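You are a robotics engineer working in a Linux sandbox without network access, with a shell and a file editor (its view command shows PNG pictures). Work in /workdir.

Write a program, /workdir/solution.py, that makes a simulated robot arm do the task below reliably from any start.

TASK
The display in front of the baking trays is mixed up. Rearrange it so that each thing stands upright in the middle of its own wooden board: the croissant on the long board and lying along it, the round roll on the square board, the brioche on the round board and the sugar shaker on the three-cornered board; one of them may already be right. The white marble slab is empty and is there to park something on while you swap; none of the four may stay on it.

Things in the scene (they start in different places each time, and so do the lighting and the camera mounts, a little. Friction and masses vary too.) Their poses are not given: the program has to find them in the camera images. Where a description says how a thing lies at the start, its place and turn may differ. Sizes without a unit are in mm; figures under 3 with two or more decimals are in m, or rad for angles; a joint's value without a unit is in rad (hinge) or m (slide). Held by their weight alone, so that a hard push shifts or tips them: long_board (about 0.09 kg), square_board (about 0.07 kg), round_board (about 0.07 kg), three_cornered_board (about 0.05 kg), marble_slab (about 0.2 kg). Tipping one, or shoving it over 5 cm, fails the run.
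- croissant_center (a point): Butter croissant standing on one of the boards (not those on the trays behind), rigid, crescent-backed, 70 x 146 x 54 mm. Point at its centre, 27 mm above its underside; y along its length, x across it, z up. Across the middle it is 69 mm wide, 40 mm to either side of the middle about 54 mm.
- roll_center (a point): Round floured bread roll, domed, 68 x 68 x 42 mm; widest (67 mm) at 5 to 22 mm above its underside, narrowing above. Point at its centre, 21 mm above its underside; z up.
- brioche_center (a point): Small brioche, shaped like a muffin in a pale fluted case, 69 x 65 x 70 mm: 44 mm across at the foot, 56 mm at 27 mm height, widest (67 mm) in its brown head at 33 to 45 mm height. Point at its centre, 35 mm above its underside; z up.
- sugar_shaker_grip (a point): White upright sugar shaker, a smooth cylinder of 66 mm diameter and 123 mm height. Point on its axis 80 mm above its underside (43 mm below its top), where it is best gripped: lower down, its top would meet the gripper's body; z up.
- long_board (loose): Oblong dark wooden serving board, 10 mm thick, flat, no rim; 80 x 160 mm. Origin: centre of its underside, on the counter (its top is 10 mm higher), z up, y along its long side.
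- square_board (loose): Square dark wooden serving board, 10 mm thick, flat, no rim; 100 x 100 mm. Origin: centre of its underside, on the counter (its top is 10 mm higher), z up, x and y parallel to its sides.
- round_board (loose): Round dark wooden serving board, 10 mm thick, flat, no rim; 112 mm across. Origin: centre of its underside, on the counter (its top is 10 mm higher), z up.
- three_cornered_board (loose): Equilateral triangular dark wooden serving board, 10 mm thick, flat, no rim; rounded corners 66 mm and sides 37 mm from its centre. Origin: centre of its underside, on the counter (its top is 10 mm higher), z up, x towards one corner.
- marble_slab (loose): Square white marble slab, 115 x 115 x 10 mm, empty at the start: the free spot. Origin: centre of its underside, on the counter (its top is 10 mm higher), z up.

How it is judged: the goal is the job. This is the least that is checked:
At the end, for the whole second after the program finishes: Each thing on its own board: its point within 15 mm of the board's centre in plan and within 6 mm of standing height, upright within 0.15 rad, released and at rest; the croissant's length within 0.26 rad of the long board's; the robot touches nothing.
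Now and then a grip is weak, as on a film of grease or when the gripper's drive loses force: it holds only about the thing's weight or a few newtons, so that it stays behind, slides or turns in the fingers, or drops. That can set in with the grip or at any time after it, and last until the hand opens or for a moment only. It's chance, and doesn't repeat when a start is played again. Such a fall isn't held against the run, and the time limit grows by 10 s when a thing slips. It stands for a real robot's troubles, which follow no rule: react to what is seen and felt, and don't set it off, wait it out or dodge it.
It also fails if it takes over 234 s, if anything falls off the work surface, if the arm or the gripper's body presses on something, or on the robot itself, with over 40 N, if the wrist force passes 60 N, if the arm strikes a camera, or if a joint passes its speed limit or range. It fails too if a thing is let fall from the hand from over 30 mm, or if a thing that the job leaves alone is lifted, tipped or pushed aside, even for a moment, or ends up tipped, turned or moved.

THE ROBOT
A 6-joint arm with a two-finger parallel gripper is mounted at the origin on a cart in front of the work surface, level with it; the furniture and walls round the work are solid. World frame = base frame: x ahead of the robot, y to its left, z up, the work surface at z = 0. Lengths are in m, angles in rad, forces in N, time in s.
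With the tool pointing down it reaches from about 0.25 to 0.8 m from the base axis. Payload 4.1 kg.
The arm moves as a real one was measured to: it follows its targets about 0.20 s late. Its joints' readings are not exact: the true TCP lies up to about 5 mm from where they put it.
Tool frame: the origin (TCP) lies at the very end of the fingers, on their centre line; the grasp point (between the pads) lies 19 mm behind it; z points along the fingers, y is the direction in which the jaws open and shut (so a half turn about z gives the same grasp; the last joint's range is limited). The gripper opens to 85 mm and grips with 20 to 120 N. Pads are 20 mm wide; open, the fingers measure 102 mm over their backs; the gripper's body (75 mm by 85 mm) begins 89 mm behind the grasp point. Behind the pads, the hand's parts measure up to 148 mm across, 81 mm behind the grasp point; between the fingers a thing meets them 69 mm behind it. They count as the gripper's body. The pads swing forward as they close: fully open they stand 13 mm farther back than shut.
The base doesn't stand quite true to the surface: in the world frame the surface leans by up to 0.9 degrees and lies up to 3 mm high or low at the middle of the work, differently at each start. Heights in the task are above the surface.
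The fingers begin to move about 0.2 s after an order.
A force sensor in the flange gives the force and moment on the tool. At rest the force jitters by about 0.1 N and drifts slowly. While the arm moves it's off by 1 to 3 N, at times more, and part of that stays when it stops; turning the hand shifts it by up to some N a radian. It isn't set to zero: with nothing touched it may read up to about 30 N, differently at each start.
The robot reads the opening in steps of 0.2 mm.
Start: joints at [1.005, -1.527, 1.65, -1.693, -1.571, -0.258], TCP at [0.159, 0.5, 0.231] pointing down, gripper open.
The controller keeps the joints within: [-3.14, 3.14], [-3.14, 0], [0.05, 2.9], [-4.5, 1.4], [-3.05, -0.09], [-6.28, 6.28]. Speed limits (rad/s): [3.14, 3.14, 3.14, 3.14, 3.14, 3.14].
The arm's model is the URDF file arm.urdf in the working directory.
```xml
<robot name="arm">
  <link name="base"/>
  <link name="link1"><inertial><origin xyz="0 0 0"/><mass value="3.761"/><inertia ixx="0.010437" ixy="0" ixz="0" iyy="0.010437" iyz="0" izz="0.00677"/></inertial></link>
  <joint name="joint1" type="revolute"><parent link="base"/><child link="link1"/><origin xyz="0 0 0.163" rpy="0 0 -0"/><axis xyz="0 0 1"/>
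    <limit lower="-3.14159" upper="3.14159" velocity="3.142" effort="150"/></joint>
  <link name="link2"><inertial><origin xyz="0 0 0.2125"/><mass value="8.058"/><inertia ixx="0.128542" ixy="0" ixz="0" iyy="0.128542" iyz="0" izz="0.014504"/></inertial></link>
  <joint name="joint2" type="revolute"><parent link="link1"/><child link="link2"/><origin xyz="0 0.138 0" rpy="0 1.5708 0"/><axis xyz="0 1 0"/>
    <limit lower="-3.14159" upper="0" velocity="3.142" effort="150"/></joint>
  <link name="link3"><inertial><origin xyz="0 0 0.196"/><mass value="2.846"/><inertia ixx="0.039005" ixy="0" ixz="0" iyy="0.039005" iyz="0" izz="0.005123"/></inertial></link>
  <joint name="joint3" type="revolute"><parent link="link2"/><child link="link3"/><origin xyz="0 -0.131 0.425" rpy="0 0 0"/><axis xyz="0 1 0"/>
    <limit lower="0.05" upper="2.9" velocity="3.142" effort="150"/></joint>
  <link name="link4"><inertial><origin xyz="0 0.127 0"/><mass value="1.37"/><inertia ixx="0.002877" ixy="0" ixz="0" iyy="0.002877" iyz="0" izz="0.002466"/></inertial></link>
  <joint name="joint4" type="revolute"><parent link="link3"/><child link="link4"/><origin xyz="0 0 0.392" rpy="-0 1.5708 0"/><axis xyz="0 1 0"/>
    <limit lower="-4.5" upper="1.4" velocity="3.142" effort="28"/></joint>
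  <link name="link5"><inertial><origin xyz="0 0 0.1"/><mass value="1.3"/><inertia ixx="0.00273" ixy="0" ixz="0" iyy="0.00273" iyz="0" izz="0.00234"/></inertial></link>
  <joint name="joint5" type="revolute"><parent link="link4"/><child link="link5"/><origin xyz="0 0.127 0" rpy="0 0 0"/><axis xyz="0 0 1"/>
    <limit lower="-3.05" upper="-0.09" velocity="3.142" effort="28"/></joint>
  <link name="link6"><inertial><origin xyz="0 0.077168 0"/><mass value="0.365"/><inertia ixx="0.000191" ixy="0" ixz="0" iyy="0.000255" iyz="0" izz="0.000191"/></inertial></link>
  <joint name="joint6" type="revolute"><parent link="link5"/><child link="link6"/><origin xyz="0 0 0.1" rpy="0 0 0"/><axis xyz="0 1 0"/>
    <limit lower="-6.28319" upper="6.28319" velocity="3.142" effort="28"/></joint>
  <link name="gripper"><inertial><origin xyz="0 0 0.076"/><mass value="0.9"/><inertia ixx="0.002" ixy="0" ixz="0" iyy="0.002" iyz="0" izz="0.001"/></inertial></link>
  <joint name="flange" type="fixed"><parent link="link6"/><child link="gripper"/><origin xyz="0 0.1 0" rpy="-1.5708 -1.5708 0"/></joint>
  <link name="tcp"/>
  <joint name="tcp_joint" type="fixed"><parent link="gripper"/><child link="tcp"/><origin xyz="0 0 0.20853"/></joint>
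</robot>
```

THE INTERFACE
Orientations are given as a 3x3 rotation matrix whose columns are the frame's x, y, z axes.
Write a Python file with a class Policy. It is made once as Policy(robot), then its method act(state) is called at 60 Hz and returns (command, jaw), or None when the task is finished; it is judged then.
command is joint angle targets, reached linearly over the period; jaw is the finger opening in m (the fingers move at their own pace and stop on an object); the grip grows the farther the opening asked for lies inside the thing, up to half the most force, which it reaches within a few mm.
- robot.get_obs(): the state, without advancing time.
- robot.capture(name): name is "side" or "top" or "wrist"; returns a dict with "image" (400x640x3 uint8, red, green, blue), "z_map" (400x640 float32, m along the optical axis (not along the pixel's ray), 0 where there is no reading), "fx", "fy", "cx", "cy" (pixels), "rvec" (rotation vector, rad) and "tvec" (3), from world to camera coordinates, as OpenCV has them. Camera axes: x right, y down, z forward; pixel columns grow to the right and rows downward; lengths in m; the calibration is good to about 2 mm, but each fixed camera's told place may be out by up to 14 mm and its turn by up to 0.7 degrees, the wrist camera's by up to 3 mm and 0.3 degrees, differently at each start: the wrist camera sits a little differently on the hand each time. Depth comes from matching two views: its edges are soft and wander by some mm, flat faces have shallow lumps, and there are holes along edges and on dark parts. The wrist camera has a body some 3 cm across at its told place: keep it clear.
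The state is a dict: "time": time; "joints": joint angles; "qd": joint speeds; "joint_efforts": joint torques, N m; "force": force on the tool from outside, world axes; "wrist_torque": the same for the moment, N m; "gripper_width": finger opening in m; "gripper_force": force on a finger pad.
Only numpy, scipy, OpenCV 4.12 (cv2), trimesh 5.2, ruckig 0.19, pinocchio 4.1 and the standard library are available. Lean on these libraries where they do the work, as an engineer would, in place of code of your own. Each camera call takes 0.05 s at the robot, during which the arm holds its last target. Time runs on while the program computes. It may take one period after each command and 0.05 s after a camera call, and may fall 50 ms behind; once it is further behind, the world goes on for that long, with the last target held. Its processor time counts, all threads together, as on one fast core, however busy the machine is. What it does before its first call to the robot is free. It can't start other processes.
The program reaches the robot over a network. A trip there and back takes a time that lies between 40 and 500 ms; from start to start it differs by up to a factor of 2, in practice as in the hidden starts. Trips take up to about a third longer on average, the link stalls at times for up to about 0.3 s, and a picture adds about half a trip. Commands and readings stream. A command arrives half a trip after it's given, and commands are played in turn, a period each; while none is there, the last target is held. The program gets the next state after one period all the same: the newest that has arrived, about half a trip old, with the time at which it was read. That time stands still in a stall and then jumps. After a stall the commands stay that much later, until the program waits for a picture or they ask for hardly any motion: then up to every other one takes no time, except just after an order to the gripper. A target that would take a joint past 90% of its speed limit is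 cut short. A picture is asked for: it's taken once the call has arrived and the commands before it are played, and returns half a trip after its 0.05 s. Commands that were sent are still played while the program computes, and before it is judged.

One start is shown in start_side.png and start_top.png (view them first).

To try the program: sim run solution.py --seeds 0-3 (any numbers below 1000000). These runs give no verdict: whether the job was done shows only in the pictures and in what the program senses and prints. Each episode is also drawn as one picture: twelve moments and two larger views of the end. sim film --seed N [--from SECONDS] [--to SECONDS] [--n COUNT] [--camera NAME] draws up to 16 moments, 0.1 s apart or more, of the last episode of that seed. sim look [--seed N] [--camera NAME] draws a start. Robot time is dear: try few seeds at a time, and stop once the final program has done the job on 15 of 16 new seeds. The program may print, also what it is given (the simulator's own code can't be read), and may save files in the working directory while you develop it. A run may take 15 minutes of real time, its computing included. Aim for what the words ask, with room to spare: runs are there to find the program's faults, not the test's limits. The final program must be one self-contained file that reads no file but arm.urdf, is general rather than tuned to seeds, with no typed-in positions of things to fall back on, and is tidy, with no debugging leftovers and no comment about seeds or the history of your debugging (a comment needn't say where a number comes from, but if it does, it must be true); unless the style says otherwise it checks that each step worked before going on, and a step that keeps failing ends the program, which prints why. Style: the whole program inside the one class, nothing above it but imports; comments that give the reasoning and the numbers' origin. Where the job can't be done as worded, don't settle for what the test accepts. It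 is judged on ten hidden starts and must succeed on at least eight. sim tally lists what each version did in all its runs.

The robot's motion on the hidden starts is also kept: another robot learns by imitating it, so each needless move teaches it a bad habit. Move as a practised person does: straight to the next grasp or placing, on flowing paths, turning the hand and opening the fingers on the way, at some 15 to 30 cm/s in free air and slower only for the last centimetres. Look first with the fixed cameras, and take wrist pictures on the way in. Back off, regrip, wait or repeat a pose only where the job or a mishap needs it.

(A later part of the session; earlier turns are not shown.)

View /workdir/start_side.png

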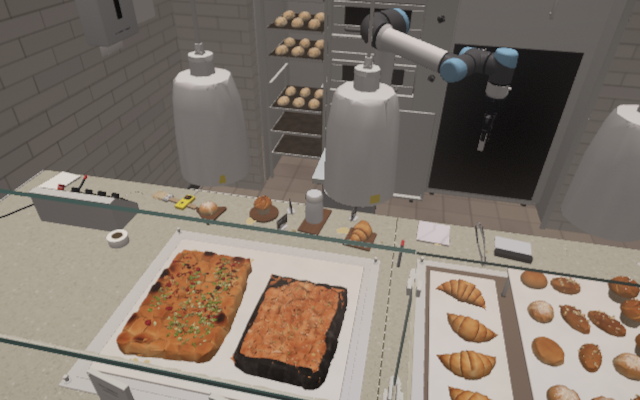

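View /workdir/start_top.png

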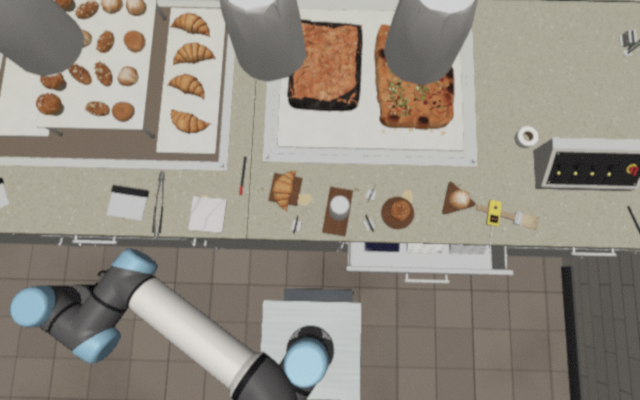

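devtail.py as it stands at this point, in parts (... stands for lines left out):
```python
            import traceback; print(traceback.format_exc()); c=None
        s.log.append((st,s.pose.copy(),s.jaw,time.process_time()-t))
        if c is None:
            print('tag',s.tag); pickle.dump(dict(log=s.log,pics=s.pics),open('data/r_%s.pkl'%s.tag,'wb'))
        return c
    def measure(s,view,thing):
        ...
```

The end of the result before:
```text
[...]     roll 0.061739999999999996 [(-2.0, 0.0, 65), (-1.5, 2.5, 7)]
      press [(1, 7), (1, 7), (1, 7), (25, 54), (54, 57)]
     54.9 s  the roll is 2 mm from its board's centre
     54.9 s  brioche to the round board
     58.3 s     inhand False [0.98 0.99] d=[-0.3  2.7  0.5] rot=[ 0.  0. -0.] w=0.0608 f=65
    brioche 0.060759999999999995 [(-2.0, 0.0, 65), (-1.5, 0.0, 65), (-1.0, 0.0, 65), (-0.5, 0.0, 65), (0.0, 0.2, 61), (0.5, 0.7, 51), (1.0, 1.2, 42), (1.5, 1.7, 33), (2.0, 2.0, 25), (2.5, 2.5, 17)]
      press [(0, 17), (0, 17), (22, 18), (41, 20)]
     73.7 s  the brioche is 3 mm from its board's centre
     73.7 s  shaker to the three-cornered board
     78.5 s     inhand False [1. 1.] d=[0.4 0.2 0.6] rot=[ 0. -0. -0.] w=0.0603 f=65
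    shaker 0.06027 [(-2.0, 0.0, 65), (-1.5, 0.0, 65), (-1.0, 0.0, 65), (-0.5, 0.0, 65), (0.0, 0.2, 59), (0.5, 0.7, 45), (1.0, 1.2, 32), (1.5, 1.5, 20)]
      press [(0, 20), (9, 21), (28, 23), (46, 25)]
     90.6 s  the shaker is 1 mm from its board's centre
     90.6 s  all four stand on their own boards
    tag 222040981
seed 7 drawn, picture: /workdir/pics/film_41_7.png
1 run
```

```bash
cd /workdir; cat > solution.py <<'E'
from itertools import pairwise
from types import SimpleNamespace

import cv2
import numpy as np
import pinocchio as pin
from scipy import ndimage
from scipy.optimize import linear_sum_assignment


class Policy:
    """Sorts four things onto their own boards, parking one on the slab to free the first board.

    The top camera gives the layout. A wrist picture on the way in to each grasp gives the thing's
    exact place and checks the last placing; one just before each set-down shows how the thing sits
    in the fingers. The next move is always chosen from where the things were last seen, so after
    a mishap it is enough to find the thing again.

    Lengths are in m. Things, boards and goals are kept in levelled coordinates: world x and y, and
    height above the counter. A hand pose is (x, y, z, yaw, pitch): pointing down, turned about the
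    vertical, then tilted about the axis along which the jaws open.
    """

    # A thing's origin is the centre of its underside; "grip" is the height on it of the hand's
    # grasp point. At these widths the pads stand some 7 mm back, so this puts them on the widest
    # part of the pastries, with the fingertips at least 9 mm above the board.
    THINGS = {
        "croissant": dict(home="long board", grip=0.023),
        "roll": dict(home="square board", grip=0.021),
        "brioche": dict(home="round board", grip=0.032),
        "shaker": dict(home="three-cornered board", grip=0.078),
    }
    # Shapes in mm, from the task's figures, filled in from wrist-camera depth. Round things are
    # (height, radius); the croissant is (distance along it, flat side, bowed side, height).
    PROFILES = {
        "roll": [(0, 29), (5, 33.5), (16, 33.5), (22, 32), (31, 27), (38, 19), (42, 9)],
        "brioche": [(0, 22), (27, 28), (33, 33), (43, 33.5), (52, 28.5), (58, 23), (64, 14),
                    (70, 2)],
        "shaker": [(0, 33), (58, 32), (86, 29.5), (102, 31), (112, 29.5), (118, 25), (123, 3)],
    }
    CROISSANT = [(0, -35, 35, 53), (16, -33, 33, 52), (24, -32, 29, 48), (40, -31, 21, 43),
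                 (56, -31, 5, 34), (64, -31, -7, 26), (73, -31, -27, 18)]
    # Outlines as (order of symmetry, distance of the nearest side from the centre); 0 is a circle.
    BOARDS = {"long board": (2, 0.040), "square board": (4, 0.050), "round board": (0, 0.056),
              "three-cornered board": (3, 0.037), "slab": (4, 0.0575)}
    THICKNESS = 0.010
    # The strip of counter between its front edge and the trays, with room for camera error.
    STRIP = np.array([[0.34, -0.60], [0.67, 0.56]])
    SIGN_HEIGHT = 0.046     # the price signs, tallest of the clutter, measured by the wrist camera

    OPEN = 0.085
    SHUT = 0.050            # gripped things read 57 to 65 mm, so this gives the full grip
    GRASP_POINT = 0.019     # behind the TCP
    PERIOD = 1 / 60
    SPEED = 0.27            # m/s in free air
    BLEND = 23              # periods of smoothing: rounds a corner by under 10 mm at full speed
    MARGIN = 0.020          # kept above whatever the hand passes over
    GAP = 0.002             # left under a thing at release: pressing it down costs 10 N a mm
    MOST_TILT = 1.05        # of the hand; beyond it the gripper's body nears the counter
    TRIES = 5               # mishaps with one thing before giving up
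    VOXEL = 0.002           # of the things' distance fields
    CELL = 0.002            # of the plan views in which boards are matched

    class Failure(Exception):
        """The job cannot go on; the message says why."""

    def __init__(self, robot):
        cv2.setNumThreads(1)
        self.robot = robot
        self.model = pin.buildModelFromUrdf("arm.urdf")
        self.data = self.model.createData()
        self.tcp = self.model.getFrameId("tcp")
        self.boards = {name: self.make_board(name) for name in self.BOARDS}
        self.slab = self.boards["slab"]
        self.things = [self.make_thing(name) for name in self.THINGS]
        self.clutter = np.empty((0, 3))
        self.counter = np.zeros(3)      # z = a x + b y + c, from the latest wrist picture
        self.top_shift = np.zeros(2)    # what the top camera's told place is out by
        self.registered = False
        self.jaw = self.OPEN
        self.script = self.run()

    def act(self, state):
        self.state = state
        try:
            return next(self.script, None)
        except self.Failure as why:
            self.say(f"stopped: {why}")
            return None

    def say(self, text):
        print(f"{self.state['time']:5.1f} s  {text}")

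    # ------------------------------------------------------------------ the job

    def run(self):
        self.q = np.array(self.state["joints"])
        tool = self.forward(self.q)
        self.pose = np.r_[tool.translation, np.arctan2(tool.rotation[1, 0], tool.rotation[0, 0]), 0]
        # With the arm at rest, a wrist picture tells where the hand is, seen from that camera.
        self.hand_eye = self.camera_pose(self.robot.capture("wrist")).inverse() * tool
        self.survey(self.look("top"))
        while True:
            waiting = [t for t in self.things if not t.done]
            unchecked = [t for t in self.things if not t.checked]
            if waiting:
                yield from self.move_thing(self.choose(waiting))
            elif unchecked:
                yield from self.visit(min(unchecked, key=self.distance_to))
            else:
                self.say("all four stand on their own boards")
                return

    def choose(self, waiting):
        """A fallen thing first, then one whose board is free, or else the best one to park."""
        fallen = [t for t in waiting if self.is_tipped(t) or not self.board_under(t)]
        ready = [t for t in waiting if self.is_free(t.home, t)]
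        if fallen or ready:
            return min(fallen or ready, key=self.distance_to)
        # The croissant would overhang the slab, and every ring of swaps has a round thing in it.
        return min((t for t in waiting if t.round), key=self.travel_if_parked, default=waiting[0])

    def travel_if_parked(self, parked):
        """How far the hand goes to put right the ring of swaps that parking this thing opens."""
        owners = {t.home.name: t for t in self.things if t is not parked}
        free = self.board_under(parked)
        stops = [self.pose[:2], free.xy, self.slab.xy]
        while free.name in owners:
            source = self.board_under(owners.pop(free.name))
            stops += [source.xy, free.xy]
            free = source
        stops += [self.slab.xy, free.xy]
        return np.linalg.norm(np.diff(stops, axis=0), axis=1).sum()

    def is_free(self, board, thing):
        """Whether the thing would fit in the middle of the board without touching another."""
        others = self.points_of_others(thing)[:, :2] - board.xy
        if thing.round:
            return np.linalg.norm(others, axis=1).min() > 0.040
        others = others @ pin.utils.rotate("z", board.yaw)[:2, :2]
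        return not np.any(np.all(np.abs(others) < (0.038, 0.076), axis=1))

    def move_thing(self, thing):
        yield from self.visit(thing)
        if thing.done:
            return
        board = next((b for b in (thing.home, self.slab) if self.is_free(b, thing)), None)
        if not board:
            raise self.Failure(f"there is no free place for the {thing.name}")
        # Two moves are the most a thing needs when all goes well.
        thing.moves += 1
        if thing.moves > 2 + self.TRIES:
            raise self.Failure(f"the {thing.name} is still not in place after {thing.moves - 1} "
                               f"tries; last, {thing.trouble or 'it did not stay as set down'}")
        self.say(f"{thing.name} to the {board.name}")
        thing.trouble = (yield from self.pick(thing)) or (yield from self.place(thing, board))
        if thing.trouble:
            yield from self.recover(thing)

    def visit(self, thing):
        """Go above a thing, hand ready to take it, and see exactly how it stands."""
        for _ in range(self.TRIES):
            goal = self.grasp_pose(thing)
            # Until a wrist picture has tied the top camera to the arm, stay above everything.
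            # The wrist is 60 mm in radius and the heat lamps hang 30 mm beyond the strip.
            goal[0] = min(thing.centre[0], self.STRIP[1, 0] - 0.06)
            goal[1:3] = thing.centre[1], max(thing.top + 0.04, 0.11 if self.registered else 0.17)
            goal[4] = 0
            yield from self.follow(self.route(goal))
            view = self.look("wrist")
            if not self.registered:
                self.register(view, thing)
            before = thing.centre
            if not self.measure(view, thing):
                self.find(view, thing)
            self.check_others(view, thing)
            rolling = self.is_tipped(thing) and np.linalg.norm(thing.centre - before) > 0.008
            if self.distance_to(thing) < 0.07 and not rolling:
                self.note_clutter(view, thing)
                return
        raise self.Failure(f"the {thing.name} does not stay where it was seen")

    def check_others(self, view, visited):
        """Look at what was set down or may have been knocked, from the top if it is out of view."""
        top = None
        for thing in self.things:
            if thing.checked or thing is visited:
                continue
            used, seen = view, self.measure(view, thing)
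            if seen is None and thing.moves:
                used = top = top or self.look("top")
                seen = self.measure(top, thing)
            if seen is False:
                self.say(f"the {thing.name} is not as it was left")
                self.search(used, thing)
                thing.done, thing.checked = False, True

    def pick(self, thing):
        """Take the thing; returns what went wrong, if anything."""
        goal = self.grasp_pose(thing)
        if self.clearance(goal, self.obstacles(thing, goal)) < -0.004:
            raise self.Failure(f"there is no room for the fingers around the {thing.name}")
        self.grasp = self.tool_pose(goal).inverse() * thing.pose
        # Line up while the fingertips are still above the thing and the signs.
        above = goal.copy()
        above[2] = max(thing.top, self.SIGN_HEIGHT) + 0.012
        if goal[4] or abs(goal[3] - self.pose[3]) > 0.6:
            above[2] = max(above[2], self.levelled(self.pose)[2])
        if (yield from self.follow([above, goal], 0.07, self.push_watch(15))):
            return "the fingers met something on the way down"
        for _ in range(2):
            self.jaw = self.SHUT
            yield from self.wait(lambda: self.state["gripper_width"] < self.OPEN - 0.004, 2.0)
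            firm = yield from self.wait(lambda: self.state["gripper_force"] > 50, 0.5)
            if not self.SHUT + 0.001 < self.state["gripper_width"] < 0.078:
                return f"the fingers stopped at {self.state['gripper_width'] * 1000:.0f} mm"
            if firm:
                return None
            self.say("the grip is weak: gripping again")
            yield from self.release()
        return "the grip stays weak"

    def place(self, thing, board):
        """Carry the thing to a board and set it down; returns what went wrong, if anything."""
        yaw = self.placing_yaw(thing, board)
        hover = self.placing_pose(thing, board, yaw)
        # The counter's height is known to a mm only where the wrist camera has been; carried over
        # from the far end of the row it may be 10 mm out.
        if board.level is None:
            hover[2] += 0.026
        else:
            hover[2] += 0.014 + board.level - self.level_at(board.xy)
        # Taking the load alone changes the readings by up to 6 N and 0.5 mm. A thing that has
        # slid and is held fast again hangs lower than thought: look before going down with it.
        slid = self.grip_watch(9, 0.0007)
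        yield from self.follow(self.route(hover, thing), watch=lambda: self.is_empty() or (
            slid() and self.state["gripper_force"] > 30
            and np.linalg.norm(self.pose[:2] - hover[:2]) < 0.05))

        for _ in range(self.TRIES):
            if self.is_empty():
                return "it slipped out of the fingers"
            slid = self.grip_watch(2, 0.0004)
            view = self.look("wrist")
            if board.level is None:
                self.locate_board(view, board, keep=True)
            self.measure_in_hand(view, thing)
            if self.is_empty():
                return "it slipped out of the fingers"
            # Asking for only 1 mm keeps the grip, but the fingers can't shut above a fallen thing.
            # A touch is answered some 0.5 s late: at 12 mm/s that is no more than 6 mm.
            self.jaw = min(self.state["gripper_width"], slid.width) - 0.001
            touched = self.push_watch(6)
            path = self.route(self.placing_pose(thing, board, yaw), thing)
            if not (yield from self.follow(path, 0.012, lambda: touched() or slid())):
                break
            if touched():
                break
            self.say(f"the {thing.name} moved in the fingers")

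        pose = self.tool_pose(self.levelled(self.pose)) * self.grasp
        self.set_pose(thing, pin.SE3(pin.utils.rotate("z", self.yaw_of(pose)),
                                     np.r_[pose.translation[:2], self.THICKNESS]))
        thing.done, thing.checked = board is thing.home, False
        yield from self.release()
        return None

    def release(self):
        self.jaw = self.OPEN
        if not (yield from self.wait(lambda: self.state["gripper_width"] > 0.074, 3.0)):
            raise self.Failure("the gripper does not open")

    def recover(self, thing):
        """Open the hand, rise if it is too low to see from, and find the thing again."""
        self.say(f"{thing.name}: {thing.trouble}")
        self.jaw = self.OPEN
        here = self.levelled(self.pose)
        if here[2] < thing.height + 0.03 or here[4]:
            yield from self.release()
            yield from self.follow([np.r_[here[:2], max(here[2], thing.height + 0.06), here[3], 0]])
        for other in self.things:
            other.checked = False
        self.find(self.look("wrist"), thing)

    def is_empty(self):
        return self.state["gripper_force"] < 1 and self.state["gripper_width"] < self.jaw + 0.0005

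    def push_watch(self, limit):
        """A test for an upward push on the hand, against the sensor's reading as it is now."""
        rest = self.state["force"][2]
        return lambda: self.state["force"][2] - rest > limit

    def grip_watch(self, force_limit, width_limit):
        """A test for whether the grip has at any time differed from what it is now."""
        def changed():
            changed.ever |= (abs(self.state["gripper_force"] - changed.force) > force_limit
                             or abs(self.state["gripper_width"] - changed.width) > width_limit)
            return changed.ever
        changed.force, changed.width = self.state["gripper_force"], self.state["gripper_width"]
        changed.ever = False
        return changed

    # ------------------------------------------------------------------ grasps and placings

    def grasp_pose(self, thing):
        """The best way to take the thing as it was last seen."""
        def pose(point, yaw, pitch=0.0):
            tip = self.tool_pose(np.r_[thing.pose.act(np.array(point)), yaw, pitch]).act(
                np.array([0, 0, self.GRASP_POINT]))
            # On the bare counter the fingertips must still clear the edge of a board.
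            return np.r_[tip[:2], max(tip[2], 0.007), yaw, pitch]

        axis = thing.pose.rotation[:, 2]
        if not thing.round:
            yaw = self.wrap(self.yaw_of(thing.pose) + np.pi / 2, np.pi)
            options = [(pose((0, along, thing.grip), yaw), 100 * abs(along))
                       for along in (0, 0.012, -0.012, 0.024, -0.024)]
        elif not self.is_tipped(thing):
            options = [(pose((0, 0, thing.grip), yaw), 0) for yaw in self.level_yaws()]
        else:
            # To stand it up, the hand leans towards its top end, jaws across it, and turns through
            # the vertical to lean the other way at the set-down: best about equally both times.
            lean, heading = np.arccos(axis[2]), np.arctan2(axis[1], axis[0])
            headings = [heading] if lean < 2.7 else np.arange(0, 2 * np.pi, np.pi / 6)
            options = [(pose((0, 0, thing.grip), self.wrap(h + turn, 2 * np.pi), side * tilt),
                        6 * abs(tilt - lean / 2))
                       for h in headings for turn, side in ((0, -1), (np.pi, 1))
                       for tilt in np.linspace(0, self.MOST_TILT, 5)
                       if lean - tilt < self.MOST_TILT + 0.1 or tilt == self.MOST_TILT]
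        return self.best_pose(options, thing)

    def placing_yaw(self, thing, board):
        if not thing.round:
            held = self.yaw_of(self.tool_pose(np.zeros(5)) * self.grasp)
            return self.wrap(board.yaw - held, np.pi)
        yaws = self.level_yaws()
        if self.placing_pose(thing, board, 0)[4]:
            yaws = self.pose[3] + np.radians(np.arange(-180, 181, 15))
        return self.best_pose([(self.placing_pose(thing, board, y), 0) for y in yaws], thing)[3]

    @staticmethod
    def level_yaws():
        return np.radians(np.arange(-90, 91, 7.5))

    def placing_pose(self, thing, board, yaw):
        """The hand pose that stands the thing, held as it is, in the middle of the board.
        A lean of under 0.1 rad is left for the thing to settle by itself."""
        axis = self.grasp.rotation[:, 2]
        pitch = np.clip(np.arctan2(axis[0], -axis[2]), -self.MOST_TILT, self.MOST_TILT)
        pose = np.array([0, 0, 0, yaw, pitch if abs(pitch) > 0.1 else 0])
        held = self.tool_pose(pose) * self.grasp
        pose[:2] = board.xy - held.translation[:2]
        pose[2] = self.THICKNESS + self.GAP - self.transform(held, thing.points)[:, 2].min()
        return pose

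    def best_pose(self, options, thing):
        """Of (pose, cost) options, the one with 15 mm of room that needs the least turning.

        Jaws along the row are mildly preferred: the wrist camera's wide side then covers it.
        """
        obstacles = self.obstacles(thing, options[0][0])

        def cost(option):
            pose, own = option
            return (own + abs(pose[3] - self.pose[3]) + 1.2 * abs(pose[3])
                    + 800 * max(0, 0.015 - self.clearance(pose, obstacles)))
        for pose, _ in sorted(options, key=cost):
            if not pose[4] or self.arm_is_clear(pose):
                return pose
        raise self.Failure(f"the arm cannot stand the {thing.name} up from where it lies")

    def obstacles(self, thing, pose):
        points = np.vstack([self.clutter, self.points_of_others(thing)])
        return points[np.linalg.norm(points[:, :2] - pose[:2], axis=1) < 0.30]

    def clearance(self, pose, points):
        """Least distance from the open hand to the points. The hand is fingers, linkage and body
        in the task's sizes; from the wrist camera on, it is as wide as that sticks out."""
        if not len(points):
            return np.inf
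        x, y, z = self.transform(self.tool_pose(pose).inverse(), points).T
        half_y = np.interp(-z, (0.045, 0.085), (0.052, 0.075))
        half_x = np.interp(-z, (0.045, 0.080, 0.088), (0.012, 0.020, 0.040))
        camera_side = np.where(-z > 0.165, 0.100, half_x)
        outside = np.stack([np.maximum(x - camera_side, -x - half_x), np.abs(y) - half_y,
                            z + 0.004])
        return (np.linalg.norm(np.maximum(outside, 0), axis=0)
                + np.minimum(outside.max(axis=0), 0)).min()

    def arm_is_clear(self, goal):
        """Whether the arm can swing into a tilted pose and lift 90 mm from it, with its wrist
        clear of its singularity, its own base, the counter and the lamps."""
        start, q = self.levelled(self.pose), self.q
        raised = goal + (0, 0, 0.09, 0, 0)
        for pose in [*np.linspace(start, raised, 12), goal]:
            q = self.inverse(pose, q, 4)
            missed = np.linalg.norm(self.forward(q).translation - pose[:3])
            wrist = np.array([self.data.oMi[joint].translation for joint in (4, 5, 6)])
            # The top camera sees the lamps' near side only: all behind and above it counts too.
            gaps = self.overhead[None] - wrist[:, None]
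            gaps[..., ::2] = np.maximum(gaps[..., ::2], 0)
            if (missed > 0.002 or not -2.65 < q[4] < -0.49 or not 0.4 < q[2] < 2.6
                    or not -4.2 < q[3] < 1.1 or abs(q[5]) > 6 or wrist[:, 2].min() < 0.17
                    or np.linalg.norm(wrist[:, :2], axis=1).min() < 0.24
                    or np.linalg.norm(gaps, axis=2).min(initial=1) < 0.085):
                return False
        return True

    def points_of_others(self, thing):
        return np.vstack([t.cloud for t in self.things if t is not thing])

    def distance_to(self, thing):
        return np.linalg.norm(thing.centre[:2] - self.pose[:2])

    def board_under(self, thing):
        def offset(board):
            return np.linalg.norm(board.xy - thing.centre[:2])
        board = min(self.boards.values(), key=offset)
        return board if offset(board) < 0.06 else None

    @staticmethod
    def is_tipped(thing):
        """Leaning more than it does with one edge up on a board."""
        return thing.pose.rotation[2, 2] < np.cos(0.4)

    # ------------------------------------------------------------------ motion

    def route(self, goal, held=None):
        """Waypoints to the goal: straight in plan, and in height a string pulled taut over what
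        stands between. Carrying no higher than that keeps any fall short."""
        start = self.levelled(self.pose)
        if np.linalg.norm(goal[:2] - start[:2]) < 0.03 and np.abs(goal[3:] - start[3:]).max() < 0.3:
            height = max(start[2], goal[2])
            return [np.r_[start[:2], height, start[3:]], np.r_[goal[:2], height, goal[3:]], goal]
        poses = np.linspace(start, goal, 40)
        hang = 0.0
        if held:
            hang = np.array([max(0, p[2] - self.transform(
                self.tool_pose(p) * self.grasp, held.points[::4])[:, 2].min()) for p in poses])
        # 90 mm takes in the hand's widest part (74 mm) and a held croissant's tips (81 mm);
        # a tilted hand brings its body and camera down beside the fingers.
        reach = 0.09 + 0.2 * np.abs(np.sin(poses[:, 4:]))
        points = self.points_of_others(held)[::3]
        near = np.linalg.norm(poses[:, None, :2] - points[None, :, :2], axis=2) < reach
        floor = np.where(near, points[:, 2], 0).max(axis=1)
        poses[:, 2] = np.maximum(floor, self.SIGN_HEIGHT) + self.MARGIN + hang
        poses[[0, -1], 2] = np.maximum(poses[[0, -1], 2], (start[2], goal[2]))
        corners = [0]
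        while (i := corners[-1]) < len(poses) - 1:
            slopes = (poses[i + 1:, 2] - poses[i, 2]) / np.arange(1, len(poses) - i)
            corners.append(i + 1 + int(np.argmax(slopes)))
        # An empty hand that has to come in high takes its picture from there.
        return list(poses[corners]) + ([goal] if held else [])

    def follow(self, waypoints, last_speed=None, watch=None):
        """Run through levelled waypoints without stopping at them; True if the watch broke it off.

        The polyline is timed at constant speed, easing to last_speed for the last 10 mm, and then
        smoothed in time, which rounds the corners and softens the start and the stop.
        """
        points = np.array([self.pose] + [self.levelled(w, -1) for w in waypoints])
        steps = np.diff(points, axis=0)
        # Turns count as lengths: 1.5 rad/s at full speed, and less when they swing the wrist,
        # which is 0.31 m behind the TCP.
        radius = 0.31 if np.abs(points[:, 4]).max() > 0.1 else 0.18
        along = np.r_[0, np.cumsum(np.maximum(np.linalg.norm(steps[:, :3], axis=1),
                                              radius * np.linalg.norm(steps[:, 3:], axis=1)))]
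        if along[-1] < 0.001:
            return False
        samples = [0.0]
        while samples[-1] < along[-1]:
            left = max(along[-1] - samples[-1] - 0.010, 0)
            speed = min(self.SPEED, last_speed + 5 * left) if last_speed else self.SPEED
            samples.append(samples[-1] + speed * self.PERIOD)
        raw = np.array([np.interp(samples, along, column) for column in points.T]).T
        raw = np.pad(raw, ((self.BLEND - 2, self.BLEND - 1), (0, 0)), mode="edge")
        window = np.hanning(self.BLEND + 2)[1:-1] / (0.5 * (self.BLEND + 1))
        broken, i = False, 0
        while i + self.BLEND <= len(raw):
            if watch and not broken and watch():
                broken = True
                if last_speed:
                    yield from self.give_way()
                    break
                raw = np.pad(raw[:i + self.BLEND], ((0, self.BLEND - 1), (0, 0)), mode="edge")
            yield self.command(window @ raw[i:i + self.BLEND])
            i += 1
        self.pose[4] = round(self.pose[4], 9)
        return broken

    def give_way(self):
        """Return to where the arm was when it felt something: the commands had run on past it."""
        felt = np.r_[self.forward(self.state["joints"]).translation, self.pose[3:]]
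        count = int(np.linalg.norm(felt - self.pose) / (self.SPEED * self.PERIOD)) + 2
        for pose in np.linspace(self.pose, felt, count + 1)[1:]:
            yield self.command(pose)

    def wait(self, condition, timeout):
        """Hold still until the condition is met (True) or the time is up (False)."""
        end = self.state["time"] + timeout
        while not condition():
            if self.state["time"] > end:
                return False
            yield self.q.copy(), self.jaw
        return True

    def command(self, pose):
        self.q = self.inverse(pose, self.q, 2)
        self.pose = pose
        return self.q.copy(), self.jaw

    def inverse(self, pose, q, iterations):
        target = self.tool_pose(pose)
        for _ in range(iterations):
            error = pin.log6(self.forward(q).actInv(target)).vector
            jacobian = pin.computeFrameJacobian(self.model, self.data, q, self.tcp)
            q = q + np.linalg.solve(jacobian.T @ jacobian + 1e-6 * np.eye(6), jacobian.T @ error)
        return q

    def forward(self, q):
        pin.framesForwardKinematics(self.model, self.data, np.asarray(q, float))
        return self.data.oMf[self.tcp].copy()

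    def level_at(self, xy):
        return self.counter[:2] @ xy + self.counter[2]

    def levelled(self, pose, sign=1):
        """A hand pose with its height counted from the counter; sign -1 turns it back."""
        pose = np.array(pose, float)
        pose[2] -= sign * self.level_at(pose[:2])
        return pose

    @staticmethod
    def tool_pose(pose):
        down = np.diag([1.0, -1.0, -1.0])
        return pin.SE3(pin.utils.rotate("z", pose[3]) @ down @ pin.utils.rotate("y", pose[4]),
                       np.array(pose[:3], float))

    @staticmethod
    def transform(pose, points):
        return points @ pose.rotation.T + pose.translation

    @staticmethod
    def shifted(pose, xy):
        return pin.SE3(pose.rotation, pose.translation + np.r_[xy, 0])

    @staticmethod
    def yaw_of(pose):
        """Turn about the vertical, taken from the y axis, which is the croissant's length."""
        return np.arctan2(-pose.rotation[0, 1], pose.rotation[1, 1])

    @staticmethod
    def wrap(angle, period):
        return (angle + period / 2) % period - period / 2

    # ------------------------------------------------------------------ pictures

    @staticmethod
    def camera_pose(picture):
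        rotation = cv2.Rodrigues(np.asarray(picture["rvec"], float))[0]
        return pin.SE3(rotation, np.asarray(picture["tvec"], float)).inverse()

    def look(self, camera):
        """Take a picture and turn it into levelled points, one for each pixel."""
        picture = self.robot.capture(camera)
        self.state = self.robot.get_obs()
        wrist = camera == "wrist"
        pose = self.camera_pose(picture)
        if not wrist:
            pose = self.shifted(pose, self.top_shift)
        depth = picture["z_map"]
        rows, columns = depth.shape
        across = ((np.arange(columns) - picture["cx"]) / picture["fx"]).astype(np.float32)
        down = ((np.arange(rows) - picture["cy"]) / picture["fy"]).astype(np.float32)
        local = cv2.merge([across * depth, down[:, None] * depth, depth])
        points = cv2.transform(local, pose.homogeneous[:3])
        valid = depth > 0
        hand = np.zeros_like(valid)
        if wrist:
            x, y, z = cv2.split(cv2.transform(local, self.hand_eye.inverse().homogeneous[:3]))
            # The fingers and the body; an empty hand has nothing of interest between the fingers.
            gap = self.state["gripper_width"] / 2 - 0.004 if self.state["gripper_force"] > 0 else 0
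            fingers = (z < 0) & (np.abs(x) < 0.025) & (np.abs(y) < 0.085) & (np.abs(y) >= gap)
            hand = self.grow(valid & (fingers | (z < -0.084)), 5)
        inside = valid & ~hand & (cv2.inRange(points, (*self.STRIP[0], -0.05),
                                              (*self.STRIP[1], 0.35)) > 0)
        # Depth noise as measured on the counter: 1 mm at the wrist, lumps of 3 mm from the top.
        noise = 0.001 if wrist else 0.003
        sample = np.s_[::5, ::5] if wrist else np.s_[::2, ::2]
        plane, on_counter = self.fit_counter(points[sample][inside[sample]], noise)
        points[..., 2] -= points[..., 0] * plane[0] + points[..., 1] * plane[1] + plane[2]
        if wrist:
            self.counter = plane
        tall = valid & (points[..., 2] > self.THICKNESS + 0.003 + 5 * noise)
        return SimpleNamespace(
            picture=picture, pose=pose, wrist=wrist, noise=noise, plane=plane, points=points,
            valid=valid, inside=inside, raised=points[inside & tall],
            unhidden=np.uint8(~self.grow(tall, 3 if wrist else 1) & ~hand),
            counter_colour=np.median(picture["image"][sample][inside[sample]][on_counter], axis=0))

    def fit_counter(self, points, noise):
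        """The plane under everything: points above the fit are cut off ever closer to it."""
        design = np.c_[points[:, :2], np.ones(len(points))]
        keep = (points[:, 2] < 0.05) & (points[:, 0] < self.STRIP[1, 0] - 0.05)
        for band in (5, 3, 2, 2, 1.5, 1.5):
            if keep.sum() < 100:
                raise self.Failure("the counter is not in view")
            plane = np.linalg.lstsq(design[keep], points[keep, 2], rcond=None)[0]
            height = points[:, 2] - design @ plane
            keep = (height < band * noise) & (height > -3 * band * noise)
        return plane, keep

    @staticmethod
    def grow(mask, pixels):
        return cv2.dilate(mask.astype(np.uint8), np.ones((2 * pixels + 1,) * 2, np.uint8)) > 0

    def project(self, view, points):
        """Pixel column, row and depth of levelled points."""
        world = points.copy()
        world[:, 2] += points[:, :2] @ view.plane[:2] + view.plane[2]
        x, y, z = self.transform(view.pose.inverse(), world).T
        z = np.maximum(z, 0.01)
        picture = view.picture
        return x / z * picture["fx"] + picture["cx"], y / z * picture["fy"] + picture["cy"], z

    def survey(self, view):
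        """The layout from the top: each large lump is a thing, with a board under it."""
        lumps = self.lumps(view.raised)[:6]
        if len(lumps) < len(self.things):
            raise self.Failure(f"only {len(lumps)} things are to be seen on the counter")
        fits = [[self.fit_lump(view, t, lump, False) for lump in lumps] for t in self.things]
        _, order = linear_sum_assignment([[-score for _, score in row] for row in fits])
        for thing, row, index in zip(self.things, fits, order):
            self.set_pose(thing, row[index][0])

        wooden = [t.home for t in self.things]
        plans = [self.plan_view(view, wooden[0], t.centre[:2], 0.135) for t in self.things]
        fits = [[self.match(plan, board, board.turns) for plan in plans] for board in wooden]
        _, order = linear_sum_assignment([[-score for *_, score in row] for row in fits])
        fits = [row[index] for row, index in zip(fits, order)]
        plan = self.plan_view(view, self.slab, self.STRIP.mean(axis=0),
                              np.ptp(self.STRIP, axis=0) / 2 + 0.03)
        fits.append(self.match(plan, self.slab, self.slab.turns))
        for board, (xy, yaw, score) in zip(wooden + [self.slab], fits):
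            if score < 0.5:
                raise self.Failure(f"the {board.name} is not to be seen")
            board.xy, board.yaw = xy, yaw

        for thing in self.things:
            if not (board := self.board_under(thing)):
                raise self.Failure(f"the {thing.name} does not stand on a board")
            self.say(f"the {thing.name} stands on the {board.name}")
            thing.done = self.is_home(view, thing, thing.pose, thing.home.xy, thing.home.yaw)
            thing.checked = not thing.done
        points = view.points[::3, ::3][view.valid[::3, ::3]]
        self.overhead = points[(points[:, 2] > 0.3) & (points[:, 0] > self.STRIP[0, 0] + 0.2)]

    def register(self, view, thing):
        """Shift the top camera's layout to where the wrist camera sees the first board."""
        board = self.board_under(thing)
        found = self.locate_board(view, board)
        if not found:
            raise self.Failure(f"the wrist camera does not find the {board.name}")
        self.top_shift = found[0] - board.xy
        for other in self.boards.values():
            other.xy = other.xy + self.top_shift
        for other in self.things:
            self.set_pose(other, self.shifted(other.pose, self.top_shift))
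        self.registered = True

    def measure(self, view, thing):
        """Find a thing where it is believed to be, and judge it against its board in the same
        picture, so that the camera's own error drops out. False if it is not there, None if this
        picture cannot tell."""
        if self.agreement(view, thing, thing.pose)[1] < 0.6:
            return None
        board = self.board_under(thing)
        found = board and self.locate_board(view, board, keep=True)
        if board and not found and self.distance_to(thing) > 0.07:
            return None
        shift = found[0] - board.xy if found else np.zeros(2)
        pose = self.shifted(thing.pose, shift)
        standing = board and pose.rotation[2, 2] > np.cos(0.05)
        for reach in (0.025, 0.012):
            points = self.near(thing, pose, view.raised, reach)
            pose = self.fit(view, thing, points, pose, free=not standing)
        if self.score(view, thing, pose, self.near(thing, pose, view.raised, 0.02)) < (
                0.66 if view.wrist else 0.3):
            return False
        self.set_pose(thing, self.shifted(pose, -shift))
        was_done, thing.checked = thing.done, True
        thing.done = board is thing.home and self.is_home(
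            view, thing, pose, *(found or (board.xy, board.yaw)))
        if was_done:
            offset = np.linalg.norm(thing.centre[:2] - thing.home.xy)
            self.say(f"the {thing.name} is {offset * 1000:.0f} mm from its board's centre")
        return True

    def is_home(self, view, thing, pose, xy, yaw):
        """A placing must be within two thirds of the 15 mm and 0.26 rad allowed; a thing that was
        right from the start is left alone unless it is at the very edge of that. The top camera's
        depth misplaces things by up to 10 mm, so it can only tell gross faults."""
        limit = 0.020 if not view.wrist else 0.010 if thing.moves else 0.0135
        turned = 0 if thing.round else abs(self.wrap(self.yaw_of(pose) - yaw, np.pi))
        return (np.linalg.norm(pose.translation[:2] - xy) < limit
                and pose.rotation[2, 2] > np.cos(0.15) and turned < (0.17 if view.wrist else 0.3))

    def measure_in_hand(self, view, thing):
        """Update how the thing sits in the fingers. If it has not merely shifted a little, try
        what else a weak grip allows: sliding down, and turning about the line between the pads."""
        tool = view.pose * self.hand_eye
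        tool.translation = self.levelled(tool.translation)
        expected = tool * self.grasp
        points = self.near(thing, expected, view.raised, 0.03)
        pose = self.fit(view, thing, points, expected, free=False)
        best = self.score(view, thing, pose, points)
        if best < 0.66:
            pads = pin.SE3(np.eye(3), np.array([0, 0, -0.026]))
            for turn in (0, 0.5, -0.5, 1.0, -1.0):
                for drop in (0, 0.015, 0.03):
                    guess = (tool * pads * pin.SE3(pin.utils.rotate("y", turn), np.zeros(3))
                             * pads.inverse() * self.grasp)
                    guess.translation = guess.translation - (0, 0, drop)
                    guess = self.fit(view, thing, points, guess, free=True)
                    if (score := self.score(view, thing, guess, points)) > best + 0.02:
                        pose, best = guess, score
        if best > 0.4:
            self.grasp = tool.inverse() * pose

    def find(self, view, thing):
        """Search this picture, then the top camera's, then a second one from the wrist, in case
        the thing was still tumbling."""
        if not (self.search(view, thing) or self.search(self.look("top"), thing)
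                or self.search(self.look("wrist"), thing)):
            raise self.Failure(f"the {thing.name} is not to be found on the counter")

    def search(self, view, thing):
        """Look for a thing that is not where it was believed to be, whichever way up it lies."""
        points = view.raised
        for other in self.things:
            if other is not thing:
                points = points[self.distances(other, other.pose, points) > 0.008 + 2 * view.noise]
        fits = [self.fit_lump(view, thing, lump, True) for lump in self.lumps(points)[:2]]
        pose, score = max(fits, key=lambda fit: fit[1], default=(None, 0))
        if score < 0.45:
            return False
        self.set_pose(thing, pose)
        self.say(f"found the {thing.name}, leaning {np.arccos(pose.rotation[2, 2]):.1f} rad")
        thing.done, thing.checked = False, True
        return True

    def note_clutter(self, view, thing):
        """Keep what stands around this thing, to steer the fingers clear of it here."""
        centre = thing.centre[:2]
        mask = view.inside & (cv2.inRange(view.points, (*(centre - 0.12), self.THICKNESS + 0.004),
                                          (*(centre + 0.12), self.SIGN_HEIGHT + 0.01)) > 0)
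        # Soft depth edges smear each thing over the pixels around it, so those go with it.
        taken = np.zeros(mask.shape, np.uint8)
        for other in self.things:
            column, row, _ = self.project(view, other.cloud)
            cv2.fillConvexPoly(taken, cv2.convexHull(np.c_[column, row].astype(np.int32)), 1)
        fresh = view.points[mask & ~self.grow(taken, 7)][::3]
        elsewhere = np.abs(self.clutter[:, :2] - centre).max(axis=1) > 0.05
        self.clutter = np.vstack([self.clutter[elsewhere], fresh])

    # ------------------------------------------------------------------ fitting things

    def make_thing(self, name):
        """A thing's record, with its shape as a signed distance field and as surface points."""
        thing = SimpleNamespace(name=name, home=self.boards[self.THINGS[name]["home"]],
                                grip=self.THINGS[name]["grip"], round=name in self.PROFILES,
                                done=False, checked=True, moves=0, trouble=None)
        # The field covers the largest thing with 35 mm to spare.
        thing.corner = np.array([-0.071, -0.111, -0.035])
        x, y, z = np.meshgrid(*(1000 * np.arange(low, high, self.VOXEL) for low, high in
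                                zip(thing.corner, (0.072, 0.112, 0.160))), indexing="ij")
        if thing.round:
            heights, radii = np.transpose(self.PROFILES[name])
            solid = np.hypot(x, y) < np.interp(z, heights, radii, left=0, right=0)
        else:
            along, *sections = np.transpose(self.CROISSANT)
            flat, bowed, top = (np.interp(np.abs(y), along, s) for s in sections)
            oval = (np.abs((2 * x - flat - bowed) / (bowed - flat)) ** 2.5
                    + np.abs(2 * z / top - 1) ** 2.5)
            solid = (np.abs(y) < along[-1]) & (oval < 1)
        field = np.where(solid, 0.5 - ndimage.distance_transform_edt(solid),
                         ndimage.distance_transform_edt(~solid) - 0.5)
        thing.field = ndimage.gaussian_filter(field * self.VOXEL, 0.7)
        thing.slopes = np.gradient(thing.field, self.VOXEL)
        shell = np.argwhere(np.abs(thing.field) < 0.6 * self.VOXEL)
        shell = np.random.default_rng(0).permutation(shell)[:600]
        normals = np.stack([slope[tuple(shell.T)] for slope in thing.slopes], axis=1)
        thing.normals = normals / np.linalg.norm(normals, axis=1, keepdims=True)
        thing.points = (shell * self.VOXEL + thing.corner
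                        - thing.normals * thing.field[tuple(shell.T)][:, None])
        thing.height = thing.points[:, 2].max()
        return thing

    def set_pose(self, thing, pose):
        thing.pose = pose
        thing.centre = pose.act(np.array([0, 0, thing.height / 2]))
        thing.cloud = self.transform(pose, thing.points)
        thing.top = thing.cloud[:, 2].max()

    def distances(self, thing, pose, points):
        index = (self.transform(pose.inverse(), points) - thing.corner).T / self.VOXEL
        return ndimage.map_coordinates(thing.field, index, order=1, mode="nearest")

    def near(self, thing, pose, points, reach):
        points = points[np.abs(points[:, :2] - pose.translation[:2]).max(axis=1) < 0.15]
        points = points[::max(1, len(points) // 3000)]
        return points[self.distances(thing, pose, points) < reach]

    def lumps(self, points):
        """Groups of points that cover a thing's worth of counter, largest first. The opening
        wipes out the thin signs and the stray points along depth edges."""
        size = 0.005
        points = points[points[:, 2] < 0.16]
        cells = tuple(((points[:, :2] - self.STRIP[0]) / size).astype(int).T)
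        grid = np.zeros((np.ptp(self.STRIP, axis=0) / size + 2).astype(int), np.uint8)
        grid[cells] = 1
        grid = cv2.morphologyEx(grid, cv2.MORPH_CLOSE, np.ones((2, 2), np.uint8))
        grid = cv2.morphologyEx(grid, cv2.MORPH_OPEN, np.ones((5, 5), np.uint8))
        count, labels, stats, _ = cv2.connectedComponentsWithStats(grid)
        areas = stats[:, cv2.CC_STAT_AREA] * size ** 2
        return [points[labels[cells] == i] for i in sorted(range(1, count), key=lambda i: -areas[i])
                if areas[i] > 0.0012]

    def fit_lump(self, view, thing, lump, fallen):
        """The best pose of a thing in a lump, and its score. A round thing that has fallen may
        also lie on its side or its head; those must fit clearly better to be believed."""
        lump = lump[::max(1, len(lump) // 300)].astype(float)
        centre = lump[:, :2].mean(axis=0)
        length = np.linalg.svd(lump[:, :2] - centre, full_matrices=False)[2][0]
        guesses = [(0, 0)] if thing.round else [(0, 0), (np.pi, 0)]
        if fallen and thing.round:
            guesses += [(yaw, 1.4) for yaw in np.arange(8) * np.pi / 4] + [(0, np.pi)]
        best = None, -1
        for yaw, lean in guesses:
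            rotation = (pin.utils.rotate("z", np.arctan2(-length[0], length[1]) + yaw)
                        @ pin.utils.rotate("x", lean))
            shape = thing.points @ rotation.T
            pose = pin.SE3(rotation, np.r_[centre - shape[:, :2].mean(axis=0),
                                           self.THICKNESS - shape[:, 2].min()])
            pose = self.fit(view, thing, lump, pose, free=False)
            if fallen:
                pose = self.fit(view, thing, lump, pose, free=True)
            # A thing rests on the counter or on a board: it neither floats nor sinks in.
            lowest = self.transform(pose, thing.points)[:, 2].min()
            resting = np.exp(-(max(abs(lowest - 0.005) - 0.005 - 2 * view.noise, 0) / 0.008) ** 2)
            score = (self.score(view, thing, pose, lump) * resting
                     * (0.92 if pose.rotation[2, 2] < np.cos(0.4) else 1))
            if score > best[1]:
                best = pose, score
        return best

    def fit(self, view, thing, points, pose, free):
        """Robust Gauss-Newton fit of a thing's surface to points. A dome looks much the same when
        tilted, so a spring holds the tilt of the first guess: rigidly, or lightly if free. The top
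        camera's depth is too soft to improve on a guess's tilt or turn at all."""
        if len(points) < 30:
            return pose
        points = points[::max(1, len(points) // 300)].astype(float)
        first_axis = pose.rotation[:, 2].copy()
        spring = 2e-6 if free and view.wrist else 1e-2
        damping = np.diag([1e-3] * 3 + [spring] * 2 + [1 if thing.round or not view.wrist else 1e-6])
        for scale in np.geomspace(0.010, 0.001 + view.noise, 8):
            local = self.transform(pose.inverse(), points)
            index = (local - thing.corner).T / self.VOXEL
            distance, *slope = (ndimage.map_coordinates(f, index, order=1, mode="nearest")
                                for f in (thing.field, *thing.slopes))
            slope = np.transpose(slope)
            jacobian = np.hstack([slope, np.cross(local, slope)])
            weighted = jacobian.T / (1 + (distance / scale) ** 2) ** 2 / len(points)
            pull = np.r_[0, 0, 0, spring * np.cross((0, 0, 1), pose.rotation.T @ first_axis)]
            pose = pose * pin.exp6(np.linalg.solve(weighted @ jacobian + damping,
                                                   weighted @ distance + pull))
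        return pose

    def score(self, view, thing, pose, points):
        """1 if the thing explains all the points, and the picture all of the thing."""
        if len(points) < 30:
            return 0
        explained = np.exp(-(self.distances(thing, pose, points) / (0.003 + 2 * view.noise)) ** 2)
        return explained.mean() * self.agreement(view, thing, pose)[0]

    def agreement(self, view, thing, pose):
        """Of the surface that would face the camera: the share that the depth confirms, rather
        than sees through, and the share that is in the picture with nothing well in front."""
        points = self.transform(pose, thing.points)
        rays = view.pose.translation - points
        rays /= np.linalg.norm(rays, axis=1, keepdims=True)
        facing = np.sum(thing.normals @ pose.rotation.T * rays, axis=1) > 0.45
        column, row, depth = self.project(view, points[facing])
        seen = ndimage.map_coordinates(view.picture["z_map"], np.rint([row, column]), order=0)
        tolerance = 0.004 + 3 * view.noise
        judged = (seen > 0) & (seen > depth - tolerance)
        confirmed = judged & (seen < depth + tolerance)
        return confirmed.sum() / max(judged.sum(), 1), np.mean((seen > 0) & (seen > depth - 0.05))

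    # ------------------------------------------------------------------ fitting boards

    def make_board(self, name):
        """A board's record, with the turns that differ under its symmetry, 6 degrees apart."""
        order, _ = self.BOARDS[name]
        turns = np.radians(np.arange(-180 / order, 180 / order, 6)) if order else np.zeros(1)
        return SimpleNamespace(name=name, turns=turns, level=None)

    def template(self, board, yaw):
        """+1 inside the board's outline, weighted to its edge, and -1 in a band outside it."""
        order, side = self.BOARDS[board.name]
        half = int({2: 0.101, 4: 0.093}.get(order, 0.078) / self.CELL)
        x, y = np.mgrid[-half:half + 1, -half:half + 1].astype(np.float32) * self.CELL
        x, y = x * np.cos(yaw) + y * np.sin(yaw), y * np.cos(yaw) - x * np.sin(yaw)
        if order == 0:
            outside = np.hypot(x, y) - side
        elif order == 3:    # its corners are rounded off at 66 mm
            outside = np.maximum(np.maximum(-x, 0.5 * x + 0.866 * np.abs(y)) - side,
                                 np.hypot(x, y) - 0.066)
        else:               # the long board is twice as long as it is wide
            outside = np.maximum(np.abs(x), np.abs(y) - (side if order == 2 else 0)) - side
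        return np.interp(outside, (-0.020, -0.014, -0.001, 0.001, 0.008, 0.011),
                         (0.5, 1, 1, -1, -1, 0)).astype(np.float32)

    def plan_view(self, view, board, centre, half):
        """The picture laid flat around a place: +1 where it shows the board's material, -1 where
        it shows something else, 0 where the counter is hidden. Laid at half the board's thickness,
        a side face seen at a slant widens the outline equally both ways."""
        corner = centre - half
        shape = (2 * np.broadcast_to(half, 2) / self.CELL).astype(int)
        cells = shape * np.array([(0.3, 0.3), (0.7, 0.3), (0.3, 0.7), (0.7, 0.7)])
        column, row, _ = self.project(view, np.c_[corner + cells * self.CELL,
                                                  np.full(4, self.THICKNESS / 2)])
        warp = cv2.getPerspectiveTransform(np.float32(np.c_[column, row]),
                                           np.float32(cells[:, ::-1]))
        size = int(shape[1]), int(shape[0])
        unhidden = cv2.warpPerspective(view.unhidden, warp, size, flags=cv2.INTER_NEAREST)
        colour = cv2.warpPerspective(view.picture["image"], warp, size) / view.counter_colour
        red, green, blue = colour.transpose(2, 0, 1)
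        # Against the counter's colour, the slab has some 1.2 times its blue or more; the wood has
        # about half of its green and, unlike the signs, the pen and the floor, is reddish.
        if board is self.slab:
            material = (blue - 1.11) / 0.06
        else:
            material = np.minimum((0.72 - green) / 0.15, (red / (green + 0.01) - 1.05) / 0.1)
        return SimpleNamespace(corner=corner, map=np.float32(np.clip(material, -1, 1) * unhidden))

    def match(self, plan, board, turns):
        """Place, turn and score (1 if all that is seen agrees) of a board in a plan view."""
        templates = [self.template(board, yaw) for yaw in turns]
        sums = np.array([cv2.matchTemplate(plan.map, t, cv2.TM_CCORR) for t in templates])
        turn, row, column = np.unravel_index(sums.argmax(), sums.shape)
        size = len(templates[turn])
        possible = np.abs(plan.map[row:row + size, column:column + size] * templates[turn]).sum()
        whole = np.abs(templates[turn]).sum()
        # The centre of the peak is finer than the grid, and right also where an edge is hidden.
        heights = sums - (sums.max() - 0.03 * whole)
        peak = np.argwhere(heights > 0)
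        peak = peak[np.abs(peak - (turn, row, column)).max(axis=1) < 6]
        centre = np.average(peak, axis=0, weights=heights[tuple(peak.T)])
        return (plan.corner + (centre[1:] + size // 2) * self.CELL,
                np.interp(centre[0], np.arange(len(turns)), turns),
                sums.max() / max(possible, 0.4 * whole))

    def locate_board(self, view, board, keep=False):
        """Place and turn of a board in this picture, or None. The arm's readings are out by
        amounts that change along the row, so only a view from close above is kept."""
        plan = self.plan_view(view, board, board.xy, 0.145)
        turns = board.yaw + np.radians(np.arange(-9, 10, 3) if len(board.turns) > 1 else [0])
        xy, yaw, score = self.match(plan, board, turns)
        if score < 0.85:    # a falling thing may have knocked it round
            xy, yaw, score = max((xy, yaw, score), self.match(plan, board, board.turns),
                                 key=lambda fit: fit[2])
        if score < 0.65:
            return None
        if keep and view.wrist and np.linalg.norm(board.xy - self.pose[:2]) < 0.07:
            board.xy, board.yaw, board.level = xy, yaw, self.level_at(xy)
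        return xy, yaw
E
sed -i '/^from itertools/d' solution.py
cat > devtail.py <<'E'


import pickle, time, os
_Base = Policy
class Policy(_Base):
    def __init__(s, robot):
        s.log=[]; s.pics=[]; s.sc=None; s.tag='%d'%(time.time()*1e3%1e9)
        class R:
            def get_obs(_): return robot.get_obs()
            def capture(_,n):
                c=robot.capture(n); s.pics.append(dict(c,name=n,t=s.state['time'],pose=s.pose.copy(),state=robot.get_obs(),k=len(s.log),grasp=s.grasp.homogeneous if hasattr(s,'grasp') else None,cur=getattr(s,'cur',None))); return c
        super().__init__(R())
    def act(s,st):
        t=time.process_time()
        try: c=super().act(st)
        except Exception:
            import traceback; print(traceback.format_exc()); c=None
        s.log.append((st,s.pose.copy(),s.jaw,time.process_time()-t))
        if c is None:
            print('tag',s.tag); pickle.dump(dict(log=s.log,pics=s.pics),open('data/r_%s.pkl'%s.tag,'wb'))
        return c
    def pick(s,thing):
        s.cur=thing.name
        g=s.grasp_pose(thing)
        if VERB: s.say('   grasp %s clr %.3f'%(np.round(g,3),s.clearance(g,s.obstacles(thing,g))))
        return (yield from super().pick(thing))
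    def measure(s,view,thing):
        s.sc=None; p=thing.pose.copy(); r=super().measure(view,thing); b=s.board_under(thing)
        if VERB and r is not None: s.say('   measure %s %s %s %s d=%.2f z=%.4f moved %s dyaw %.2f lean %.2f'%(thing.name,'W' if view.wrist else 'T',r,s.sc,s.distance_to(thing),thing.pose.translation[2],np.round(1e3*(thing.pose.translation-p.translation),1),s.yaw_of(thing.pose)-s.yaw_of(p),np.arccos(min(1,thing.pose.rotation[2,2])))+(' off %s yaw %.2f'%(np.round(1e3*(thing.pose.translation[:2]-b.xy),1),s.wrap(s.yaw_of(thing.pose)-b.yaw,np.pi)) if b else ''))
        return r
    def score(s,*a):
        r=super().score(*a); s.sc=round(float(r),2); return r
    def measure_in_hand(s,view,thing):
        g=s.grasp.copy(); r=super().measure_in_hand(view,thing)
        if VERB: s.say('   inhand %s d=%s rot=%s w=%.4f f=%.0f z=%.3f'%(s.sc,np.round(1e3*(s.grasp.translation-g.translation),1),np.round(pin.log3(s.grasp.rotation@g.rotation.T),2),s.state['gripper_width'],s.state['gripper_force'],s.transform(s.tool_pose(s.levelled(s.pose))*s.grasp,thing.points)[:,2].min()-.01))
        return r
    def give_way(s):
        s.say('   give way at %s'%np.round(s.levelled(s.pose),3)); yield from super().give_way()
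E
cat > t3.py <<'E'
# offline: scores of good fits in recorded hover pictures, top-camera croissant yaw against the wrist's
from util import *
import solution, pinocchio as pin, io, contextlib
class Rb:
    def get_obs(s): return P.state
    def capture(s,n): return s.p
r=Rb();P=solution.Policy(r);S={}
for f in sorted(glob.glob('data/r_*')):
    d=pickle.load(open(f,'rb'))
    if len(d['pics'])<4: continue
    p=d['pics'][0];P.hand_eye=P.camera_pose(p).inverse()*P.forward(d['log'][0][0]['joints'])
    r.p=d['pics'][1];P.state=p['state']
    with contextlib.redirect_stdout(io.StringIO()): v=P.look('top');P.survey(v)
    for t in P.things: S.setdefault(t.name+'T',[]).append(round(P.score(v,t,t.pose,P.near(t,t.pose,v.raised,.02)),2))
    y0=P.yaw_of(P.things[0].pose);first=True
    for p in d['pics'][2:]:
        if p['name']!='wrist' or p['state']['gripper_width']<.08: continue
        r.p=p;P.state=p['state'];v=P.look('wrist')
        for l in P.lumps(v.raised):
            dist=np.linalg.norm(l[:,:2].mean(0)-p['pose'][:2])
            (pose,sc),t=max(((P.fit_lump(v,t,l,False),t) for t in P.things),key=lambda a:a[0][1])
            if P.agreement(v,t,pose)[1]<.6 or dist>.35: continue
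            p2,s2=P.fit_lump(v,t,l,True)
            S.setdefault(t.name+('N' if dist<.03 else 'F'),[]).append((round(P.score(v,t,pose,P.near(t,pose,v.raised,.02)),2),round(np.arccos(p2.rotation[2,2]),2)))
            if t.name=='croissant' and first: first=False;print('yaw err %.2f'%(P.yaw_of(pose)-y0))
for k in sorted(S): print(k,np.array(S[k]).T.tolist())
E
OMP_NUM_THREADS=1 python3 t3.py
```

```text
yaw err 0.09
yaw err 0.02
yaw err 0.01
yaw err 0.31
yaw err -0.11
yaw err -0.08
yaw err -3.59
yaw err -0.07
briocheF [[0.89, 0.91, 0.9, 0.92, 0.88, 0.86, 0.92, 0.86, 0.9, 0.89, 0.85, 0.9, 0.87], [0.04, 0.08, 0.08, 0.03, 0.06, 0.1, 0.05, 0.03, 0.03, 0.07, 0.09, 0.03, 0.01]]
briocheN [[0.84, 0.84, 0.82, 0.9, 0.88, 0.88, 0.9, 0.86, 0.91, 0.89, 0.89], [0.07, 0.05, 0.12, 0.07, 0.06, 0.09, 0.04, 0.02, 0.04, 0.05, 0.09]]
briocheT [0.86, 0.77, 0.71, 0.76, 0.67, 0.63, 0.71, 0.82]
croissantF [[0.76, 0.78, 0.79, 0.0, 0.85, 0.0, 0.81, 0.01, 0.79, 0.0, 0.79, 0.0, 0.1, 0.8, 0.0, 0.81, 0.74, 0.79, 0.04, 0.83, 0.0, 0.0, 0.85, 0.0], [0.04, 0.02, 0.06, 0.01, 0.03, 0.01, 0.06, 0.01, 0.03, 0.01, 0.01, 0.01, 0.08, 0.05, 0.0, 0.04, 0.01, 0.04, 0.25, 0.01, 0.01, 0.01, 0.03, 0.02]]
croissantN [[0.72, 0.77, 0.77, 0.77, 0.78, 0.77, 0.78, 0.73, 0.77], [0.16, 0.12, 0.09, 0.04, 0.03, 0.04, 0.1, 0.05, 0.12]]
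croissantT [0.75, 0.62, 0.54, 0.78, 0.79, 0.64, 0.64, 0.71]
rollF [[0.88, 0.18, 0.89, 0.86, 0.87, 0.3, 0.9, 0.23, 0.32, 0.04, 0.88, 0.9, 0.89, 0.83, 0.87, 0.89], [0.02, 1.63, 0.02, 0.04, 0.01, 1.57, 0.05, 1.57, 1.61, 1.49, 0.05, 0.05, 0.05, 0.02, 0.07, 0.05]]
rollN [[0.86, 0.84, 0.89, 0.86, 0.85, 0.89, 0.87, 0.87, 0.85, 0.83, 0.86, 0.84, 0.85, 0.86, 0.86], [0.01, 0.02, 0.04, 0.03, 0.04, 0.07, 0.02, 0.01, 0.01, 0.06, 0.03, 0.04, 0.01, 0.02, 0.04]]
rollT [0.79, 0.91, 0.89, 0.9, 0.93, 0.91, 0.85, 0.91]
shakerF [[0.96, 0.97, 0.97, 0.96, 0.95, 0.96, 0.96, 0.96, 0.96, 0.96, 0.97, 0.96, 0.97, 0.96], [0.03, 0.01, 0.02, 0.01, 0.03, 0.01, 0.02, 0.02, 0.02, 0.0, 0.01, 0.02, 0.03, 0.02]]
shakerN [[0.96, 0.96, 0.96, 0.96, 0.96, 0.96, 0.96, 0.97, 0.96, 0.96, 0.97, 0.96, 0.96, 0.96], [0.02, 0.01, 0.02, 0.03, 0.02, 0.02, 0.02, 0.02, 0.01, 0.02, 0.02, 0.01, 0.01, 0.03]]
shakerT [0.77, 0.83, 0.69, 0.81, 0.84, 0.78, 0.7, 0.8]
```

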